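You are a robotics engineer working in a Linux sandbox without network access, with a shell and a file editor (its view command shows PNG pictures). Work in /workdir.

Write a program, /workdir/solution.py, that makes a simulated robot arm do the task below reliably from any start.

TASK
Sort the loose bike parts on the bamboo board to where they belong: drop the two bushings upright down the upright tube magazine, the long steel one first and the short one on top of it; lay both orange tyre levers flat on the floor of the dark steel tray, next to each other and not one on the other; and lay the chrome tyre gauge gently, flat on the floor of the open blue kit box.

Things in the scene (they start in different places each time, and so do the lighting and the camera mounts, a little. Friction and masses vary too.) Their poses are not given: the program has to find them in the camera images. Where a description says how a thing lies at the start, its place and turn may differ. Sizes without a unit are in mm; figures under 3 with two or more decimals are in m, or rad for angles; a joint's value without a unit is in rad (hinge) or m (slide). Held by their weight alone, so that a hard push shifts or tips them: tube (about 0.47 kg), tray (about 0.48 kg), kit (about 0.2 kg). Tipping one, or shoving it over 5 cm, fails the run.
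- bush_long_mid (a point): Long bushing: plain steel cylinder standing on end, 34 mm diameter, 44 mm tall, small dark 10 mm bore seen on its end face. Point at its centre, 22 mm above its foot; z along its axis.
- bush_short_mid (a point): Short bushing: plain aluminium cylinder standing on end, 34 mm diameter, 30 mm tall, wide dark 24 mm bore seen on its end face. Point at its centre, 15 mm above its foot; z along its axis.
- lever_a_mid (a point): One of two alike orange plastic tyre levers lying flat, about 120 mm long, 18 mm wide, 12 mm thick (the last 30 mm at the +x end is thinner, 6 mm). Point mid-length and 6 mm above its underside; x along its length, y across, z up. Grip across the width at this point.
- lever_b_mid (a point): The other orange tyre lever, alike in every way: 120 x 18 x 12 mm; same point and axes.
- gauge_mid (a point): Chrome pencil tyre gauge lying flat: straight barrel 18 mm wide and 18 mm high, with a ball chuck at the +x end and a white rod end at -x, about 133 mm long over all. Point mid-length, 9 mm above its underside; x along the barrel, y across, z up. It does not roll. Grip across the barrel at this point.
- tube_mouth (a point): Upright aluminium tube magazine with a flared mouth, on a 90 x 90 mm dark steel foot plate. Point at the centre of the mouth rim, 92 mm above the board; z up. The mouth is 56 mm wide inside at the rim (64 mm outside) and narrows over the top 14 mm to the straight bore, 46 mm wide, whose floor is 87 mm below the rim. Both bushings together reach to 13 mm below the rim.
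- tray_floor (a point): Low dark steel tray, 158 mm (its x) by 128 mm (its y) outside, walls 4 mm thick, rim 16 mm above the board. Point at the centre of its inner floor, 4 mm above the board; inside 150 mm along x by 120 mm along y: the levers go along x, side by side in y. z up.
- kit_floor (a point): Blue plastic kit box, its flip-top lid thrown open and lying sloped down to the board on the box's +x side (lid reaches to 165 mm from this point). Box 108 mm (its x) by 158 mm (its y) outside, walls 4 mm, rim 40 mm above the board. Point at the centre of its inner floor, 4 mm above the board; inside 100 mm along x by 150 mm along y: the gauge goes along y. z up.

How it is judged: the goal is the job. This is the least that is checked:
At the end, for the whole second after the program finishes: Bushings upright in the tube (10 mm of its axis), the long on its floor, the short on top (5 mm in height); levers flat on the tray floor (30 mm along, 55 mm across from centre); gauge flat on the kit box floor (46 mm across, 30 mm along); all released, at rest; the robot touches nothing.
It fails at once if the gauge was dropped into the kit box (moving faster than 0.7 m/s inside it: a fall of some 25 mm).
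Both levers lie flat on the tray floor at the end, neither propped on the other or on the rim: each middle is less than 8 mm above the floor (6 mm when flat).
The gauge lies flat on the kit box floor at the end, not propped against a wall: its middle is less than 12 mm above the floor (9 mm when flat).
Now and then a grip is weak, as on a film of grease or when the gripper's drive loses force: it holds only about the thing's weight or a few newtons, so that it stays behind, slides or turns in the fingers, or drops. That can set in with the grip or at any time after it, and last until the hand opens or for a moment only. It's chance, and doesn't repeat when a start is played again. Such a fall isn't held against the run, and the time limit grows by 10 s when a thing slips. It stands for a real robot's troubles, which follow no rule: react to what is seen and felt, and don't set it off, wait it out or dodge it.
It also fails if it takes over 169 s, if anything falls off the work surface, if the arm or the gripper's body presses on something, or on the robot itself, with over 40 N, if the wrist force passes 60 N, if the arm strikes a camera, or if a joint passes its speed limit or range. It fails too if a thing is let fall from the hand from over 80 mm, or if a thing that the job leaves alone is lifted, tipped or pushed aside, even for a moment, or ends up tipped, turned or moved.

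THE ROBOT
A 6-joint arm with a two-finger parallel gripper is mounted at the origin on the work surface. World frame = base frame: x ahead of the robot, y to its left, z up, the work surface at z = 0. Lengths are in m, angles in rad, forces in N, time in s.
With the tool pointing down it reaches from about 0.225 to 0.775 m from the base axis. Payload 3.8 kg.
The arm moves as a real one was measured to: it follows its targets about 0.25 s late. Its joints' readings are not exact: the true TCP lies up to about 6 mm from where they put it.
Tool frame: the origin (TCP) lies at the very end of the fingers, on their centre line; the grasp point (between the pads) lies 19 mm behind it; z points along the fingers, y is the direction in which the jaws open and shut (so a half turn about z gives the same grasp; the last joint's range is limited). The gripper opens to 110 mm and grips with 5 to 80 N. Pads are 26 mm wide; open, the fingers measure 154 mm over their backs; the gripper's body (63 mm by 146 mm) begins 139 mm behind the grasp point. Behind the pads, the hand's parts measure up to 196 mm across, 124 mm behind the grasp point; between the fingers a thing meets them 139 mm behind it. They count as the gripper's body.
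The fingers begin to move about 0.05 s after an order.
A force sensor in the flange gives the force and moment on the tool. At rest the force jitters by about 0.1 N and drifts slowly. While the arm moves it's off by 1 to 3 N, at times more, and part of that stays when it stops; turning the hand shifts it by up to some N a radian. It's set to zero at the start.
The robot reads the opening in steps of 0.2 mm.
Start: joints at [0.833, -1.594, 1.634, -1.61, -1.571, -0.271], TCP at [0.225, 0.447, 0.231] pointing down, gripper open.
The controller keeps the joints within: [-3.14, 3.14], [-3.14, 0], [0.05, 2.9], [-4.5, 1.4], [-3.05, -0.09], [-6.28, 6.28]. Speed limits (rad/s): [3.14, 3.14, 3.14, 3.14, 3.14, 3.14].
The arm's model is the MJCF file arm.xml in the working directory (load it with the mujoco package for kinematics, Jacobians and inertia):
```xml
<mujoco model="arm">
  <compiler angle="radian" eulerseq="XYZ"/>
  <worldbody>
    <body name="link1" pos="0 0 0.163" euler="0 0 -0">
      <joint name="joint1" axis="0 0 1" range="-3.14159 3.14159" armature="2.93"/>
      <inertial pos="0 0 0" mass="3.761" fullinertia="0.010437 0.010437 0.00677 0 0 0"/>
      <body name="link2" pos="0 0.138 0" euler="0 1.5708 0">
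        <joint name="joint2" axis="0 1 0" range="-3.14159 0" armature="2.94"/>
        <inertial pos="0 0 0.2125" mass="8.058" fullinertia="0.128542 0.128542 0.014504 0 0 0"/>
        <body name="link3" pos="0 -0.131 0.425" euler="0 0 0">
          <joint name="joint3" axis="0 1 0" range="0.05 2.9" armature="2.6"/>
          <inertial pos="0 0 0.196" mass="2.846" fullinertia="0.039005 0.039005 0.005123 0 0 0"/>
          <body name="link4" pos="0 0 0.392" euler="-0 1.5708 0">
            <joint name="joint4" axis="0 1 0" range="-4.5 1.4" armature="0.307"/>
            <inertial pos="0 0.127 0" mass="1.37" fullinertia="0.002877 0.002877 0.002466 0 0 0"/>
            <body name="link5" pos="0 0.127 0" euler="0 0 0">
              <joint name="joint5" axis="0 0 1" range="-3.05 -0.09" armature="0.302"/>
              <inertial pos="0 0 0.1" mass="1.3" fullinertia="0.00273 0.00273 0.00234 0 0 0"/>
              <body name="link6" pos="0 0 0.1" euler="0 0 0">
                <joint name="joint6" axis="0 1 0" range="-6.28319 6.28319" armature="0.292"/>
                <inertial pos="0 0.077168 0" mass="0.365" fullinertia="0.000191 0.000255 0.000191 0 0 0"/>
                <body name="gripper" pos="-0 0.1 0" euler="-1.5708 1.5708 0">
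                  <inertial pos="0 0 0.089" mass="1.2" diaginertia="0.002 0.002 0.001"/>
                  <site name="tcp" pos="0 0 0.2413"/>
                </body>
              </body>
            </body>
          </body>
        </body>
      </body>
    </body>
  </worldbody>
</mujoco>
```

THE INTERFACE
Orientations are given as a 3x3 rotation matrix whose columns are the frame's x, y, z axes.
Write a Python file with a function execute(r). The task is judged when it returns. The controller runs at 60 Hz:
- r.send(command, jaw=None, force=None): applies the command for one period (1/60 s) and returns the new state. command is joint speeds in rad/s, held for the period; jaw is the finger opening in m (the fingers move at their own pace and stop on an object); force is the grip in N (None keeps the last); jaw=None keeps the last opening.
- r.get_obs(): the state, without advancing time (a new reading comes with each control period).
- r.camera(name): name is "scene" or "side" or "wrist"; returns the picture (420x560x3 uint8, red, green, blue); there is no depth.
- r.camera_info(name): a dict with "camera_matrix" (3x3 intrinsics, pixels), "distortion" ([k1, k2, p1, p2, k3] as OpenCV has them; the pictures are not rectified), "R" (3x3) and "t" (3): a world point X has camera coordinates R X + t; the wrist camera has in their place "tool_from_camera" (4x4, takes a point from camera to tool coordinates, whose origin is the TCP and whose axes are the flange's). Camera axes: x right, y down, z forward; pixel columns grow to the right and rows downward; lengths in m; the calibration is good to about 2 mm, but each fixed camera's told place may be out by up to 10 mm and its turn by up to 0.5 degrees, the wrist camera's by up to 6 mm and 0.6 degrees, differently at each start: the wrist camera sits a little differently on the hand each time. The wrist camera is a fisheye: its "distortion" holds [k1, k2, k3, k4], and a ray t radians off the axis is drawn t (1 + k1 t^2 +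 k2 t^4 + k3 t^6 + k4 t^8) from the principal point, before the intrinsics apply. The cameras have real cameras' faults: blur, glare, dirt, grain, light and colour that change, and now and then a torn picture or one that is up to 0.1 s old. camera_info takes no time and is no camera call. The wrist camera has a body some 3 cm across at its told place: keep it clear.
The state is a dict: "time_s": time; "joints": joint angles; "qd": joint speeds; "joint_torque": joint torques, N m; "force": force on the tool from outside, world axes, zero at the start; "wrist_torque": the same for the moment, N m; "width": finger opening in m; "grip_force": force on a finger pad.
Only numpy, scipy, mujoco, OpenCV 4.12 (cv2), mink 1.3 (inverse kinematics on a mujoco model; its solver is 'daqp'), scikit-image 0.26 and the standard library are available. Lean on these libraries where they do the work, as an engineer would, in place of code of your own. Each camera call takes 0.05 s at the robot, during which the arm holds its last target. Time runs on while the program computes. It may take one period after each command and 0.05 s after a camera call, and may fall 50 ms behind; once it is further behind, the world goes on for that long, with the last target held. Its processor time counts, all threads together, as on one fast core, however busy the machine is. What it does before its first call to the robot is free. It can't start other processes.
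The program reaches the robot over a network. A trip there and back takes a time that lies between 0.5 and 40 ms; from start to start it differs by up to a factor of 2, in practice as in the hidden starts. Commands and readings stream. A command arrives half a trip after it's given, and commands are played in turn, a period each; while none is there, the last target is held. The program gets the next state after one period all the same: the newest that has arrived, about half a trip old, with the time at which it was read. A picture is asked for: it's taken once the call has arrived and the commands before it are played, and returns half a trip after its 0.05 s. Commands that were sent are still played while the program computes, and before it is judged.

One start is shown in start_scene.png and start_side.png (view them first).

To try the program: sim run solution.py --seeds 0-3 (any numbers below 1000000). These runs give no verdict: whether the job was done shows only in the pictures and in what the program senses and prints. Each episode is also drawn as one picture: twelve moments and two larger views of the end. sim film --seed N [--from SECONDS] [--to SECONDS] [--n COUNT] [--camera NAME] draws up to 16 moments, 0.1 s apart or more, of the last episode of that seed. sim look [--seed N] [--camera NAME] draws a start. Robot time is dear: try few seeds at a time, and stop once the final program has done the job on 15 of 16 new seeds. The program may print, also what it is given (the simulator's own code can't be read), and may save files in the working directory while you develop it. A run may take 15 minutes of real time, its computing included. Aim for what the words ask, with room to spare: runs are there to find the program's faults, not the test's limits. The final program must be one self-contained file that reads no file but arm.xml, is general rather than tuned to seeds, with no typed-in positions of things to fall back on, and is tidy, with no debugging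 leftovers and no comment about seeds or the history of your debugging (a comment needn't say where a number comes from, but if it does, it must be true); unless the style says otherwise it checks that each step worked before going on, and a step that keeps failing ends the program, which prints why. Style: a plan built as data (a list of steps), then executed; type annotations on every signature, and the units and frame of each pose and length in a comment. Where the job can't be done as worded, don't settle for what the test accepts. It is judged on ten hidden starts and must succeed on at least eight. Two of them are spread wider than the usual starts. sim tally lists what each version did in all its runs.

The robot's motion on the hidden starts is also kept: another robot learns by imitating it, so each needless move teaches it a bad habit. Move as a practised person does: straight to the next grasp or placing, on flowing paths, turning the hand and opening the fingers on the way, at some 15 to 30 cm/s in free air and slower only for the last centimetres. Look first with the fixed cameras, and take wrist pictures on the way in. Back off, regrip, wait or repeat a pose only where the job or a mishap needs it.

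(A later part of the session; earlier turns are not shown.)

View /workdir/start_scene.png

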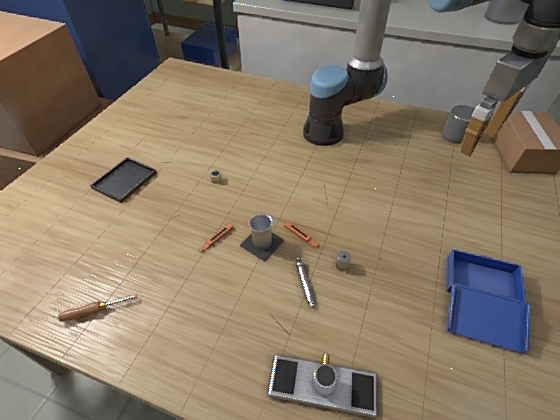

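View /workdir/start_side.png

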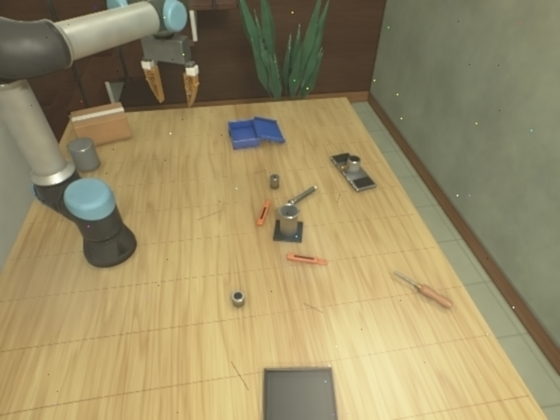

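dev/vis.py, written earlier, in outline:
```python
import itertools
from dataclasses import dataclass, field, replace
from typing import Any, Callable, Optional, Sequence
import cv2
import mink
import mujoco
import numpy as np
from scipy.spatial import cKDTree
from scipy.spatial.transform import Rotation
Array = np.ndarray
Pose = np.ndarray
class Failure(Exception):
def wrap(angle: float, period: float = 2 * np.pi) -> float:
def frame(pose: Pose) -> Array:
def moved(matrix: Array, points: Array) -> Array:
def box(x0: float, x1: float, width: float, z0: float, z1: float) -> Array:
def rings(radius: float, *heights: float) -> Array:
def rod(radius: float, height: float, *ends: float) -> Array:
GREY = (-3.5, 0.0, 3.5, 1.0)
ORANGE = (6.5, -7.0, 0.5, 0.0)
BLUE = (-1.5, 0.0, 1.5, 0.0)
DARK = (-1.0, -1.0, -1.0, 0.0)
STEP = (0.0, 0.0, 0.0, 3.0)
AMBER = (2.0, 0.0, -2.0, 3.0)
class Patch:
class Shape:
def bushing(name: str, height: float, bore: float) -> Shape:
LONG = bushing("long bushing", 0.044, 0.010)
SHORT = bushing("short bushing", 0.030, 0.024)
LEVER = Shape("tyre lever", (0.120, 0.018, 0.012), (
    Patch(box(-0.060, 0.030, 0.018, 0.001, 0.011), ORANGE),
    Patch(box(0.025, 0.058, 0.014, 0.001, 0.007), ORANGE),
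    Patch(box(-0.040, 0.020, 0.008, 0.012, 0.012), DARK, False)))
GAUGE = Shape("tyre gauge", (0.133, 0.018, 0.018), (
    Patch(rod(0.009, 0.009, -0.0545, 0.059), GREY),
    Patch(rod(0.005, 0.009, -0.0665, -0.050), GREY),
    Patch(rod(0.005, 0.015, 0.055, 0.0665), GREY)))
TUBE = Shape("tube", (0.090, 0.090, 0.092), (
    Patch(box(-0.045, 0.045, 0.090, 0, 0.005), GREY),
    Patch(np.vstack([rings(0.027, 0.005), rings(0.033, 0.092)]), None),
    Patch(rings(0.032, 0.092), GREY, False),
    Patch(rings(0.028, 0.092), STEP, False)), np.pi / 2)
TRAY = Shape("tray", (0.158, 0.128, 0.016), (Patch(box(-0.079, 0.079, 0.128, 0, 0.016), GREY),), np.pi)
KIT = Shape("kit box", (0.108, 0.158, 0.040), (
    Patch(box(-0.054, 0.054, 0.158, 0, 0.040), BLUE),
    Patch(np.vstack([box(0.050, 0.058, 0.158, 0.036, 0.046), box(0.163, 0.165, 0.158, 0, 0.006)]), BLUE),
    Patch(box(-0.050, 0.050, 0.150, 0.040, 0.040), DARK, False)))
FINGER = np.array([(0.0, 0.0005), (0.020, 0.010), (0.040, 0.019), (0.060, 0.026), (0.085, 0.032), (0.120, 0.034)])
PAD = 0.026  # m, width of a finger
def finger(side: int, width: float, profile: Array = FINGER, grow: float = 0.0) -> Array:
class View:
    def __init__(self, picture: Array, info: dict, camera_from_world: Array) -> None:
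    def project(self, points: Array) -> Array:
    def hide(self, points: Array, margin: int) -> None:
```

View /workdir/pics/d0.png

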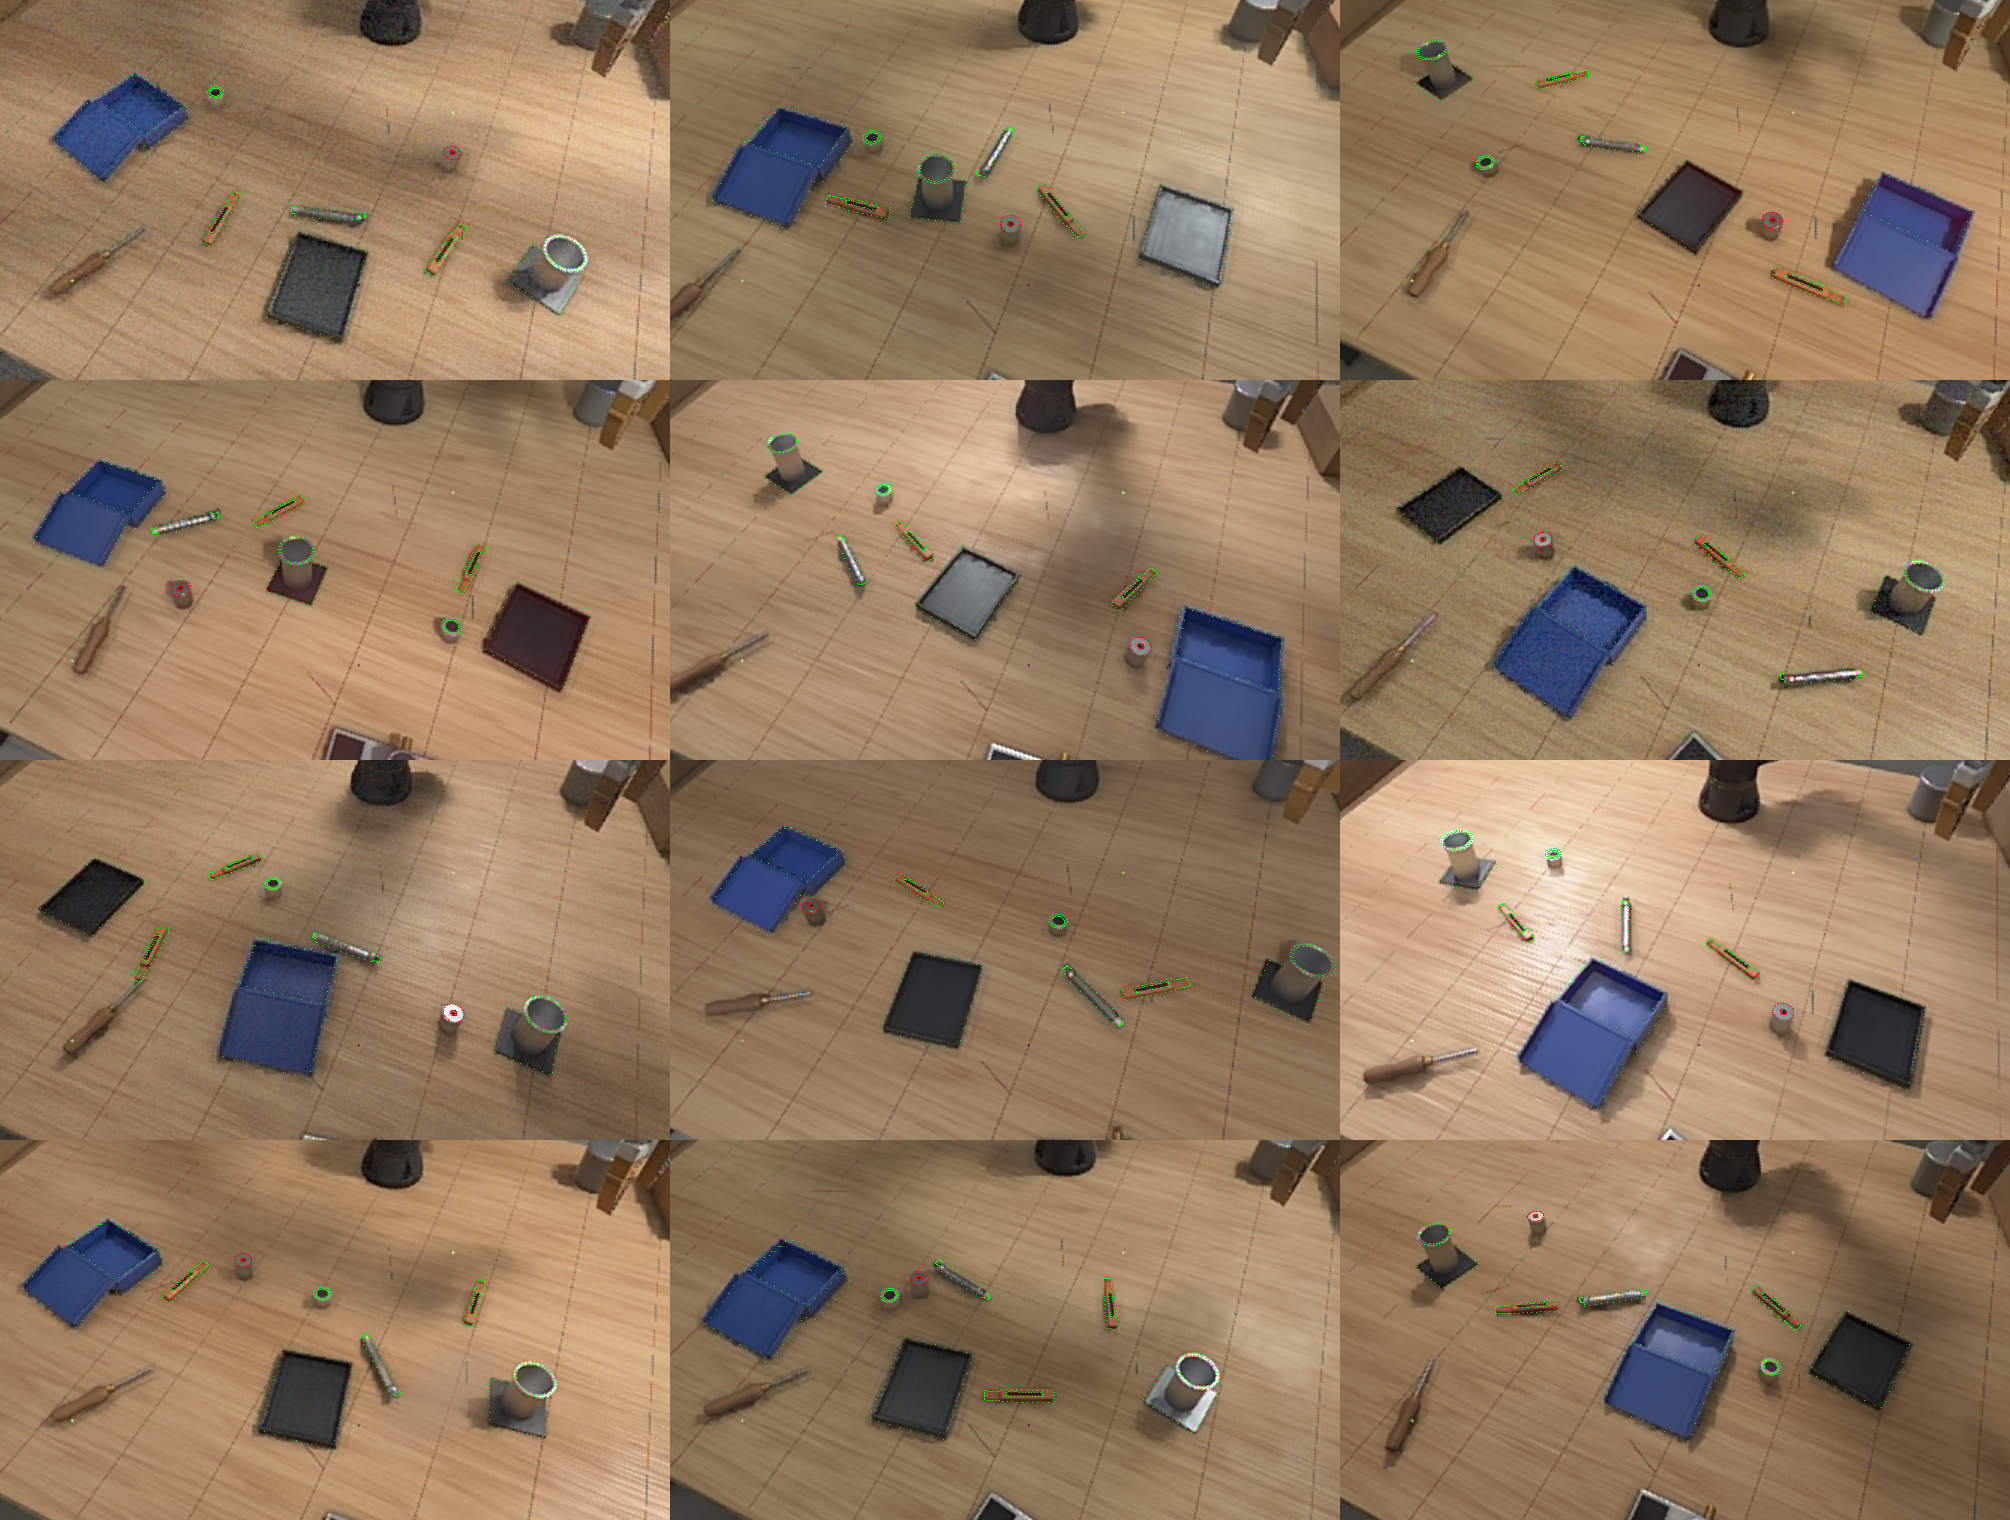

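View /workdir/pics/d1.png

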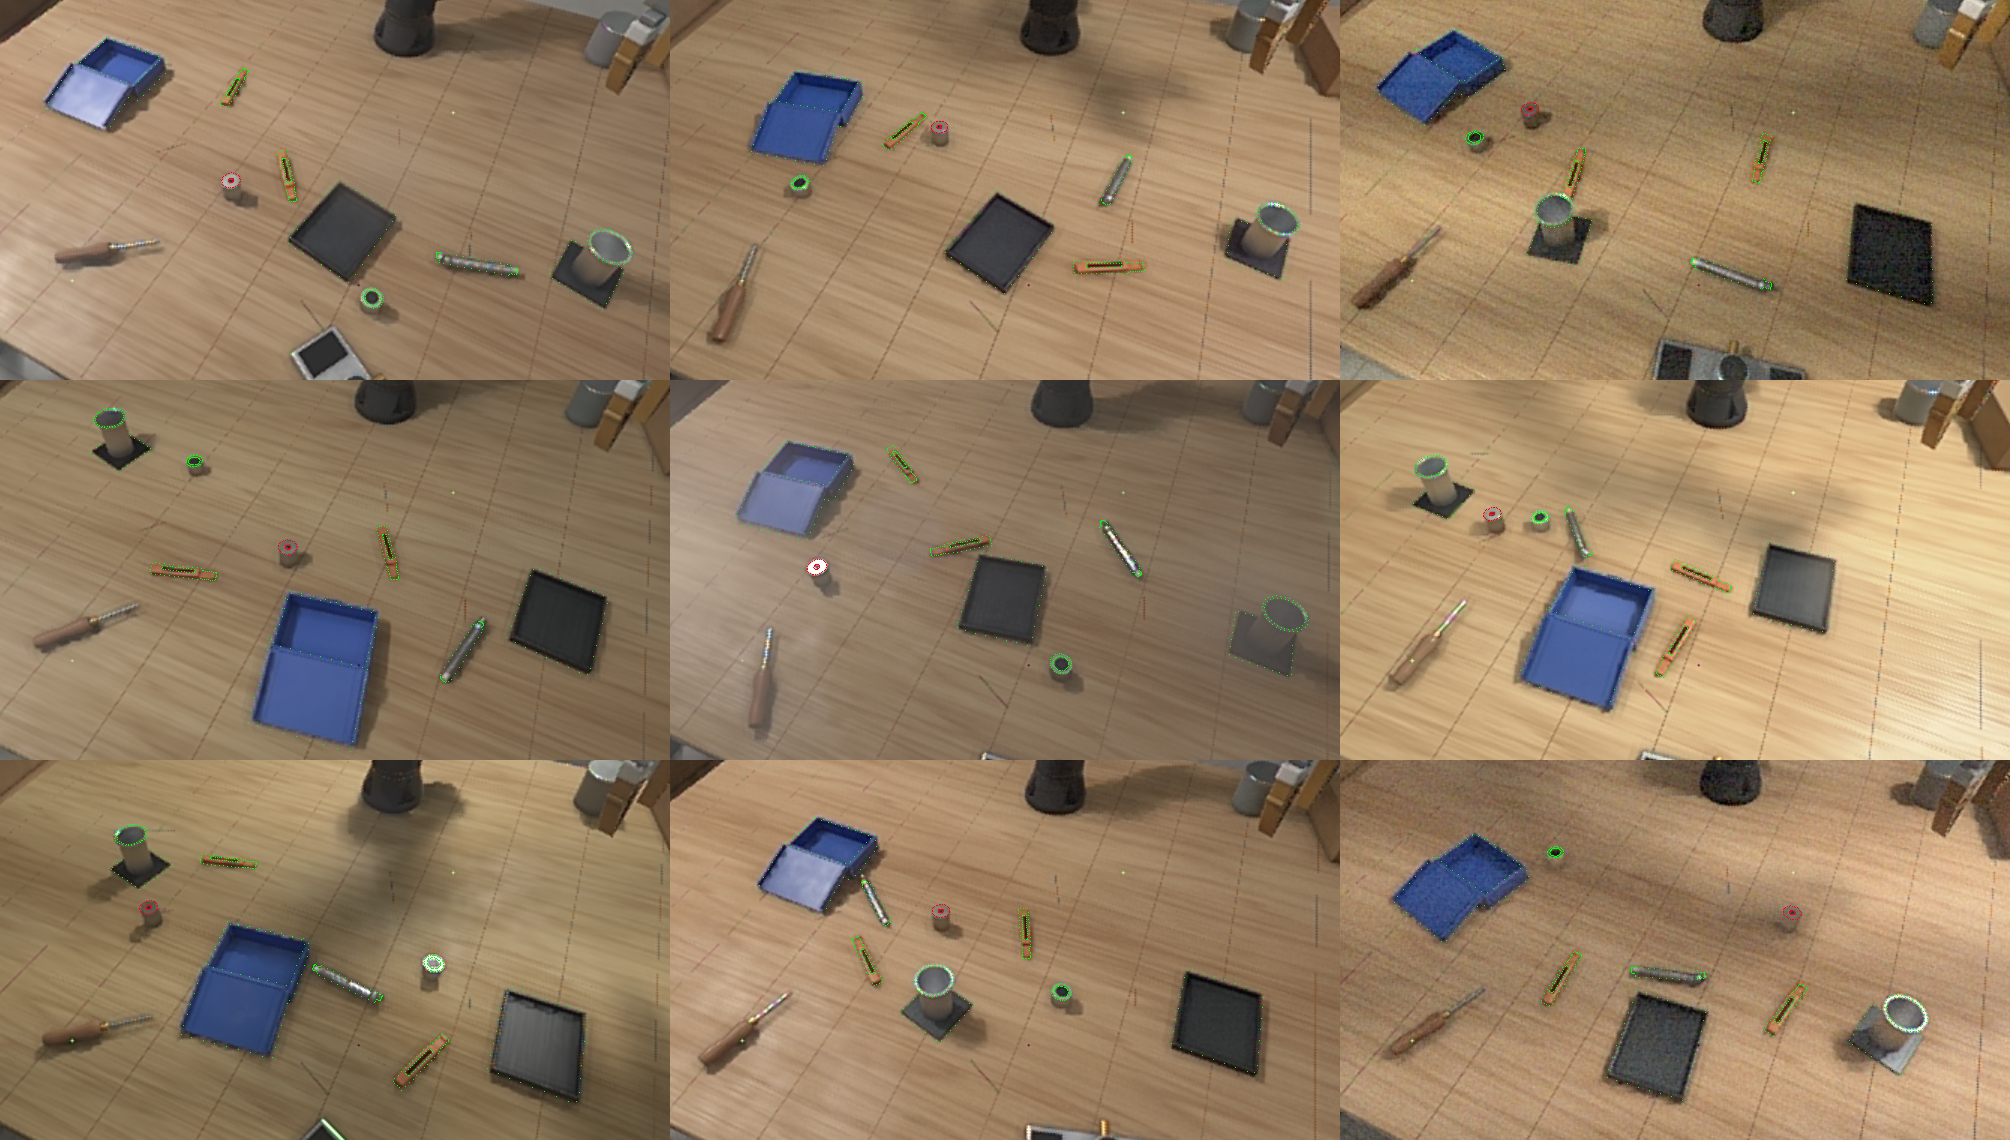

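```bash
cd /workdir; cat > dev/t2.py <<'E'
import sys,pickle,time;sys.path.insert(0,'dev')
from vis import *
np.set_printoptions(precision=1,suppress=True,linewidth=200)
def fingers(w):
    ps=[]
    for s in(-1,1):
        ps+=[Patch(finger(s,w,FINGER[:4]),AMBER),Patch(finger(s,w,FINGER[3:],.006),None)]
    return Shape('f',(0,0,0),tuple(ps),0.)
def cal(im,i,w):
    v=View(im,i,np.linalg.inv(i['tool_from_camera']));sh=fingers(w)
    s0,p0=search(v,sh,np.zeros(4),.009,(0,));s,p=refine(v,sh,p0,.003)
    im=cv2.resize(im[205:335,70:450],None,fx=1.6,fy=1.6,interpolation=cv2.INTER_CUBIC)
    for u in outline(v,sh,p,50).pixels: cv2.circle(im,tuple(((u-[70,205])*1.6+.3).round().astype(int)),0,(0,255,0),-1)
    return s,p,im
rows=[];P=[]
for s in range(20):
    d=pickle.load(open(f'data/s{s}.pkl','rb'));t=time.process_time()
    sc,p,im=cal(d['wrist'][0],d['wrist_info'],.11);rows.append(im);P.append(p);print(s,round(sc,2),p*1e3,round(time.process_time()-t,3))
print(np.mean(P,0)*1e3,np.std(P,0)*1e3)
cv2.imwrite('pics/w.png',np.vstack([np.hstack(rows[i*3:i*3+3]) for i in range(4)])[...,::-1])
d=pickle.load(open('data/m10.pkl','rb'));i=d['info'];P=[]
for a,im,b in d['pics']:
    sc,p,_=cal(im,i,min(b['width'],.11));print(b['width'],round(sc,2),p*1e3);P.append(p)
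M=np.linalg.inv(frame(np.median(P,0)))@i['tool_from_camera']
m=mujoco.MjModel.from_xml_path('arm.xml');D=mujoco.MjData(m)
def fk(q):
    D.qpos[:]=q;mujoco.mj_kinematics(m,D);T=np.eye(4);T[:3,3]=D.site_xpos[0];T[:3,:3]=D.site_xmat[0].reshape(3,3);return T
e=pickle.load(open('data/s10.pkl','rb'));vs=[]
for c in('scene','side'):
    j=e[c+'_info'];T=np.eye(4);T[:3,:3]=j['R'];T[:3,3]=j['t'];vs.append(View(np.median(e[c],0),j,T))
S=Survey(vs)
for sh in(KIT,TRAY,TUBE,LEVER,LEVER,GAUGE,SHORT,LONG):
    g=S.find(sh)[1];print(sh.name,g*1e3)
    for k,(a,im,b) in enumerate(d['pics']):
        T=fk(b['joints']);v=View(im,i,np.linalg.inv(T@M));u=v.project(g[:3])
        if not(40<u[0]<520 and 40<u[1]<330):continue
        for s in(-1,1):v.hide(moved(T,finger(s,b['width'])),3)
        t=time.process_time()
        s0,p=search(v,sh,g,.024,[a+f for a in(-.1,0,.1) for f in((0,np.pi) if sh in(LEVER,GAUGE) else(0,))] if sh.period else (0,));s,p=refine(v,sh,p,.004)
        print('  ',k,u.round(),round(s0,2),round(s,2),p*1e3,round(time.process_time()-t,3))
E
OPENBLAS_NUM_THREADS=1 python dev/t2.py
```

View /workdir/pics/w.png

```text
0 0.8 [ 3.3 -0.3 -3.1 -0. ] 0.01
1 0.96 [ 1.4  4.9 -1.5 -0. ] 0.007
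2 0.87 [ 3.9 -0.3  0.1  0. ] 0.008
3 0.91 [-0.5  1.  -3.1 -0. ] 0.009
4 0.9 [-2.6  0.   0.4  0. ] 0.008
5 0.9 [-5.2 -0.7  1.5 -0. ] 0.008
6 0.93 [-0.6 -0.9 -4.9 -0. ] 0.008
7 0.86 [-0.3  2.2 -2.   0. ] 0.008
8 0.96 [ 0.6  2.5 -1.8  0. ] 0.008
9 0.81 [-1.4 -1.9 -2.1 -0. ] 0.007
10 0.97 [ 2.5  4.9  1.8 -0. ] 0.008
11 0.92 [ 3.4 -1.7  1.   0. ] 0.007
12 0.88 [-2.9  1.8 -4.2  0. ] 0.008
13 0.92 [-1.2 -2.7 -3.1 -0. ] 0.008
14 0.85 [ 1.  -0.1 -1.6  0. ] 0.008
15 0.9 [-1.5  6.6 -4.4 -0. ] 0.007
16 0.93 [ 2.1  1.7 -3.6  0. ] 0.008
17 0.85 [-4.5  1.5 -4.2 -0. ] 0.007
18 0.61 [ 2.1  0.  -3.9  0. ] 0.008
19 0.91 [-0.3  4.2 -0.6  0. ] 0.007
[-0.   1.1 -2.  -0. ] [2.5 2.4 2.  0. ]
0.1104 0.96 [ 2.1  4.7  1.3 -0. ]
0.1104 0.95 [ 2.2  4.8  1.3 -0. ]
0.1104 0.96 [ 2.1  4.7  1.3 -0. ]
0.1104 0.96 [ 2.2  4.8  1.  -0. ]
0.1104 0.87 [ 3.2  5.1  1.9 -0. ]
0.1104 0.85 [ 3.1  5.1  1.5 -0. ]
0.1104 0.86 [ 2.   4.3 -0.5 -0. ]
0.1104 0.88 [ 2.9  5.2  2.2 -0. ]
0.1104 0.85 [ 2.8  4.4  1.1 -0. ]
0.1104 0.83 [ 2.8  4.9  1.7 -0. ]
0.1104 0.95 [ 2.8  5.1  1.9 -0. ]
0.060000000000000005 0.98 [ 1.4  4.1 -1.4 -0. ]
0.03408 0.93 [ 2.3  4.8  1.9 -0. ]
0.018000000000000002 0.9 [2.3 4.9 0.9 0. ]
0.00048 0.97 [1.3 4.6 0.  0. ]
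kit box [ 603.6 -328.6    0.  6141.4]
   6 [494. 163.] 0.35 0.44 [ 605.2 -351.4   -4.2 6201.6] 0.01
   7 [256. 188.] 0.67 0.78 [ 602.1 -351.2   -3.2 6208.7] 0.009
   8 [247. 230.] 0.66 0.81 [ 603.4 -351.2   -2.1 6208.7] 0.009
   9 [519. 273.] 0.41 0.49 [ 605.6 -353.3   -5.5 6184.6] 0.009
tray [705.9   1.5   0.  141.8]
   4 [467. 118.] 0.78 0.84 [705.3 -11.2  -2.8 179.1] 0.004
   5 [510. 120.] 0.84 0.79 [705.5 -11.5  -3.  177.4] 0.004
   6 [120.  43.] 0.62 0.76 [704.4  -8.   -6.  176.4] 0.004
   9 [265. 195.] 0.79 0.88 [705.7 -13.9 -12.9 178.9] 0.004
   10 [261. 218.] 0.8 0.91 [705.1 -13.2  -2.7 180.2] 0.004
tube [ 538.1  404.9    0.  1309. ]
   0 [264. 197.] 0.75 0.82 [ 542.7  390.8   -2.4 1366.6] 0.01
   1 [261. 212.] 0.77 0.84 [ 542.5  390.1   -2.7 1372.4] 0.01
   2 [114.  77.] 0.71 0.8 [ 540.6  394.1   -5.4 1370.9] 0.009
tyre lever [ 654.2  155.7    0.  5116. ]
   0 [465. 107.] 0.75 0.84 [ 659.5  145.4    1.4 5167.5] 0.012
   1 [494. 107.] 0.75 0.87 [ 659.5  143.7   -0.9 5168.4] 0.012
   9 [131. 240.] 0.46 0.26 [ 654.2  143.4   -0.9 8261.7] 0.012
   10 [ 96. 271.] 0.11 0.04 [ 647.8  178.5   -0.3 8467.2] 0.012
tyre lever [ 395.2  238.6    0.  3523.4]
   0 [390. 302.] 0.01 0.01 [ 410.6  214.6   -0.  6551. ] 0.012
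   1 [405. 329.] 0.01 0.01 [ 411.9  217.2    0.1 3414.5] 0.011
   2 [268. 205.] 0.78 0.84 [ 395.3  228.2   -4.  3502.1] 0.011
   3 [263. 235.] 0.85 0.86 [ 394.5  226.9   -4.  3500.4] 0.012
   11 [114. 281.] 0.46 0.47 [ 411.8  234.    -1.8 6649.6] 0.012
   12 [105. 290.] 0.62 0.63 [ 411.1  234.8   -3.4 6645.6] 0.012
   13 [ 93. 304.] 0.67 0.72 [ 391.4  228.8   -5.2 3509.1] 0.012
   14 [109. 286.] 0.79 0.81 [ 392.5  227.7   -3.4 3512.2] 0.012
tyre gauge [ 469.   -40.     0.  4490.6]
   2 [508. 144.] 0.75 0.81 [ 474.7  -58.    -9.4 4509.2] 0.01
   4 [265. 199.] 0.74 0.8 [ 471.7  -55.5    0.3 4520.8] 0.011
   5 [261. 221.] 0.76 0.82 [ 472.1  -55.4    3.2 4523. ] 0.012
   6 [179. 305.] 0.48 0.5 [ 473.7  -45.9   -1.4 4486.4] 0.012
   7 [ 46. 290.] 0.34 0.33 [ 465.1  -56.5    0.1 4476.9] 0.012
   11 [430. 202.] 0.76 0.83 [ 473.5  -55.5   -1.3 4523.8] 0.012
   12 [440. 208.] 0.77 0.83 [ 473.3  -56.    -2.1 4522.3] 0.011
   13 [453. 216.] 0.79 0.83 [ 473.3  -56.2   -1.7 4521.1] 0.011
   14 [435. 205.] 0.76 0.83 [ 473.6  -55.4   -1.2 4523. ] 0.011
short bushing [ 572.5 -141.5    0.     0. ]
   4 [376. 265.] 0.03 0.04 [ 588.3 -118.1    0.1    0. ] 0.005
   5 [398. 300.] 0.03 0.03 [ 597.9 -122.8    0.3   -0. ] 0.005
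   6 [289. 195.] 0.96 0.97 [ 571.7 -157.4   -7.9    0. ] 0.005
   7 [ 96. 216.] 0.84 0.87 [ 569.1 -157.2   -2.1    0. ] 0.004
   9 [387. 305.] 0.01 0.11 [ 552.5 -111.4    0.4   -0. ] 0.005
long bushing [ 522.8 -104.7    0.     0. ]
   4 [327. 245.] 0.84 0.77 [ 523.8 -120.6   -4.    -0. ] 0.005
   5 [339. 278.] 0.81 0.83 [ 524.  -121.2   -4.4   -0. ] 0.005
   6 [246. 252.] 0.94 0.94 [ 518.5 -119.7  -10.1   -0. ] 0.005
   7 [ 76. 255.] 0.41 0.42 [ 519.6 -122.4    0.8   -0. ] 0.005
   11 [498. 143.] 0.93 0.93 [ 525.3 -119.5   -5.3    0. ] 0.005
   12 [511. 145.] 0.93 0.88 [ 525.3 -118.8   -4.2    0. ] 0.005
   14 [504. 144.] 0.93 0.93 [ 525.3 -119.    -4.4    0. ] 0.005
```

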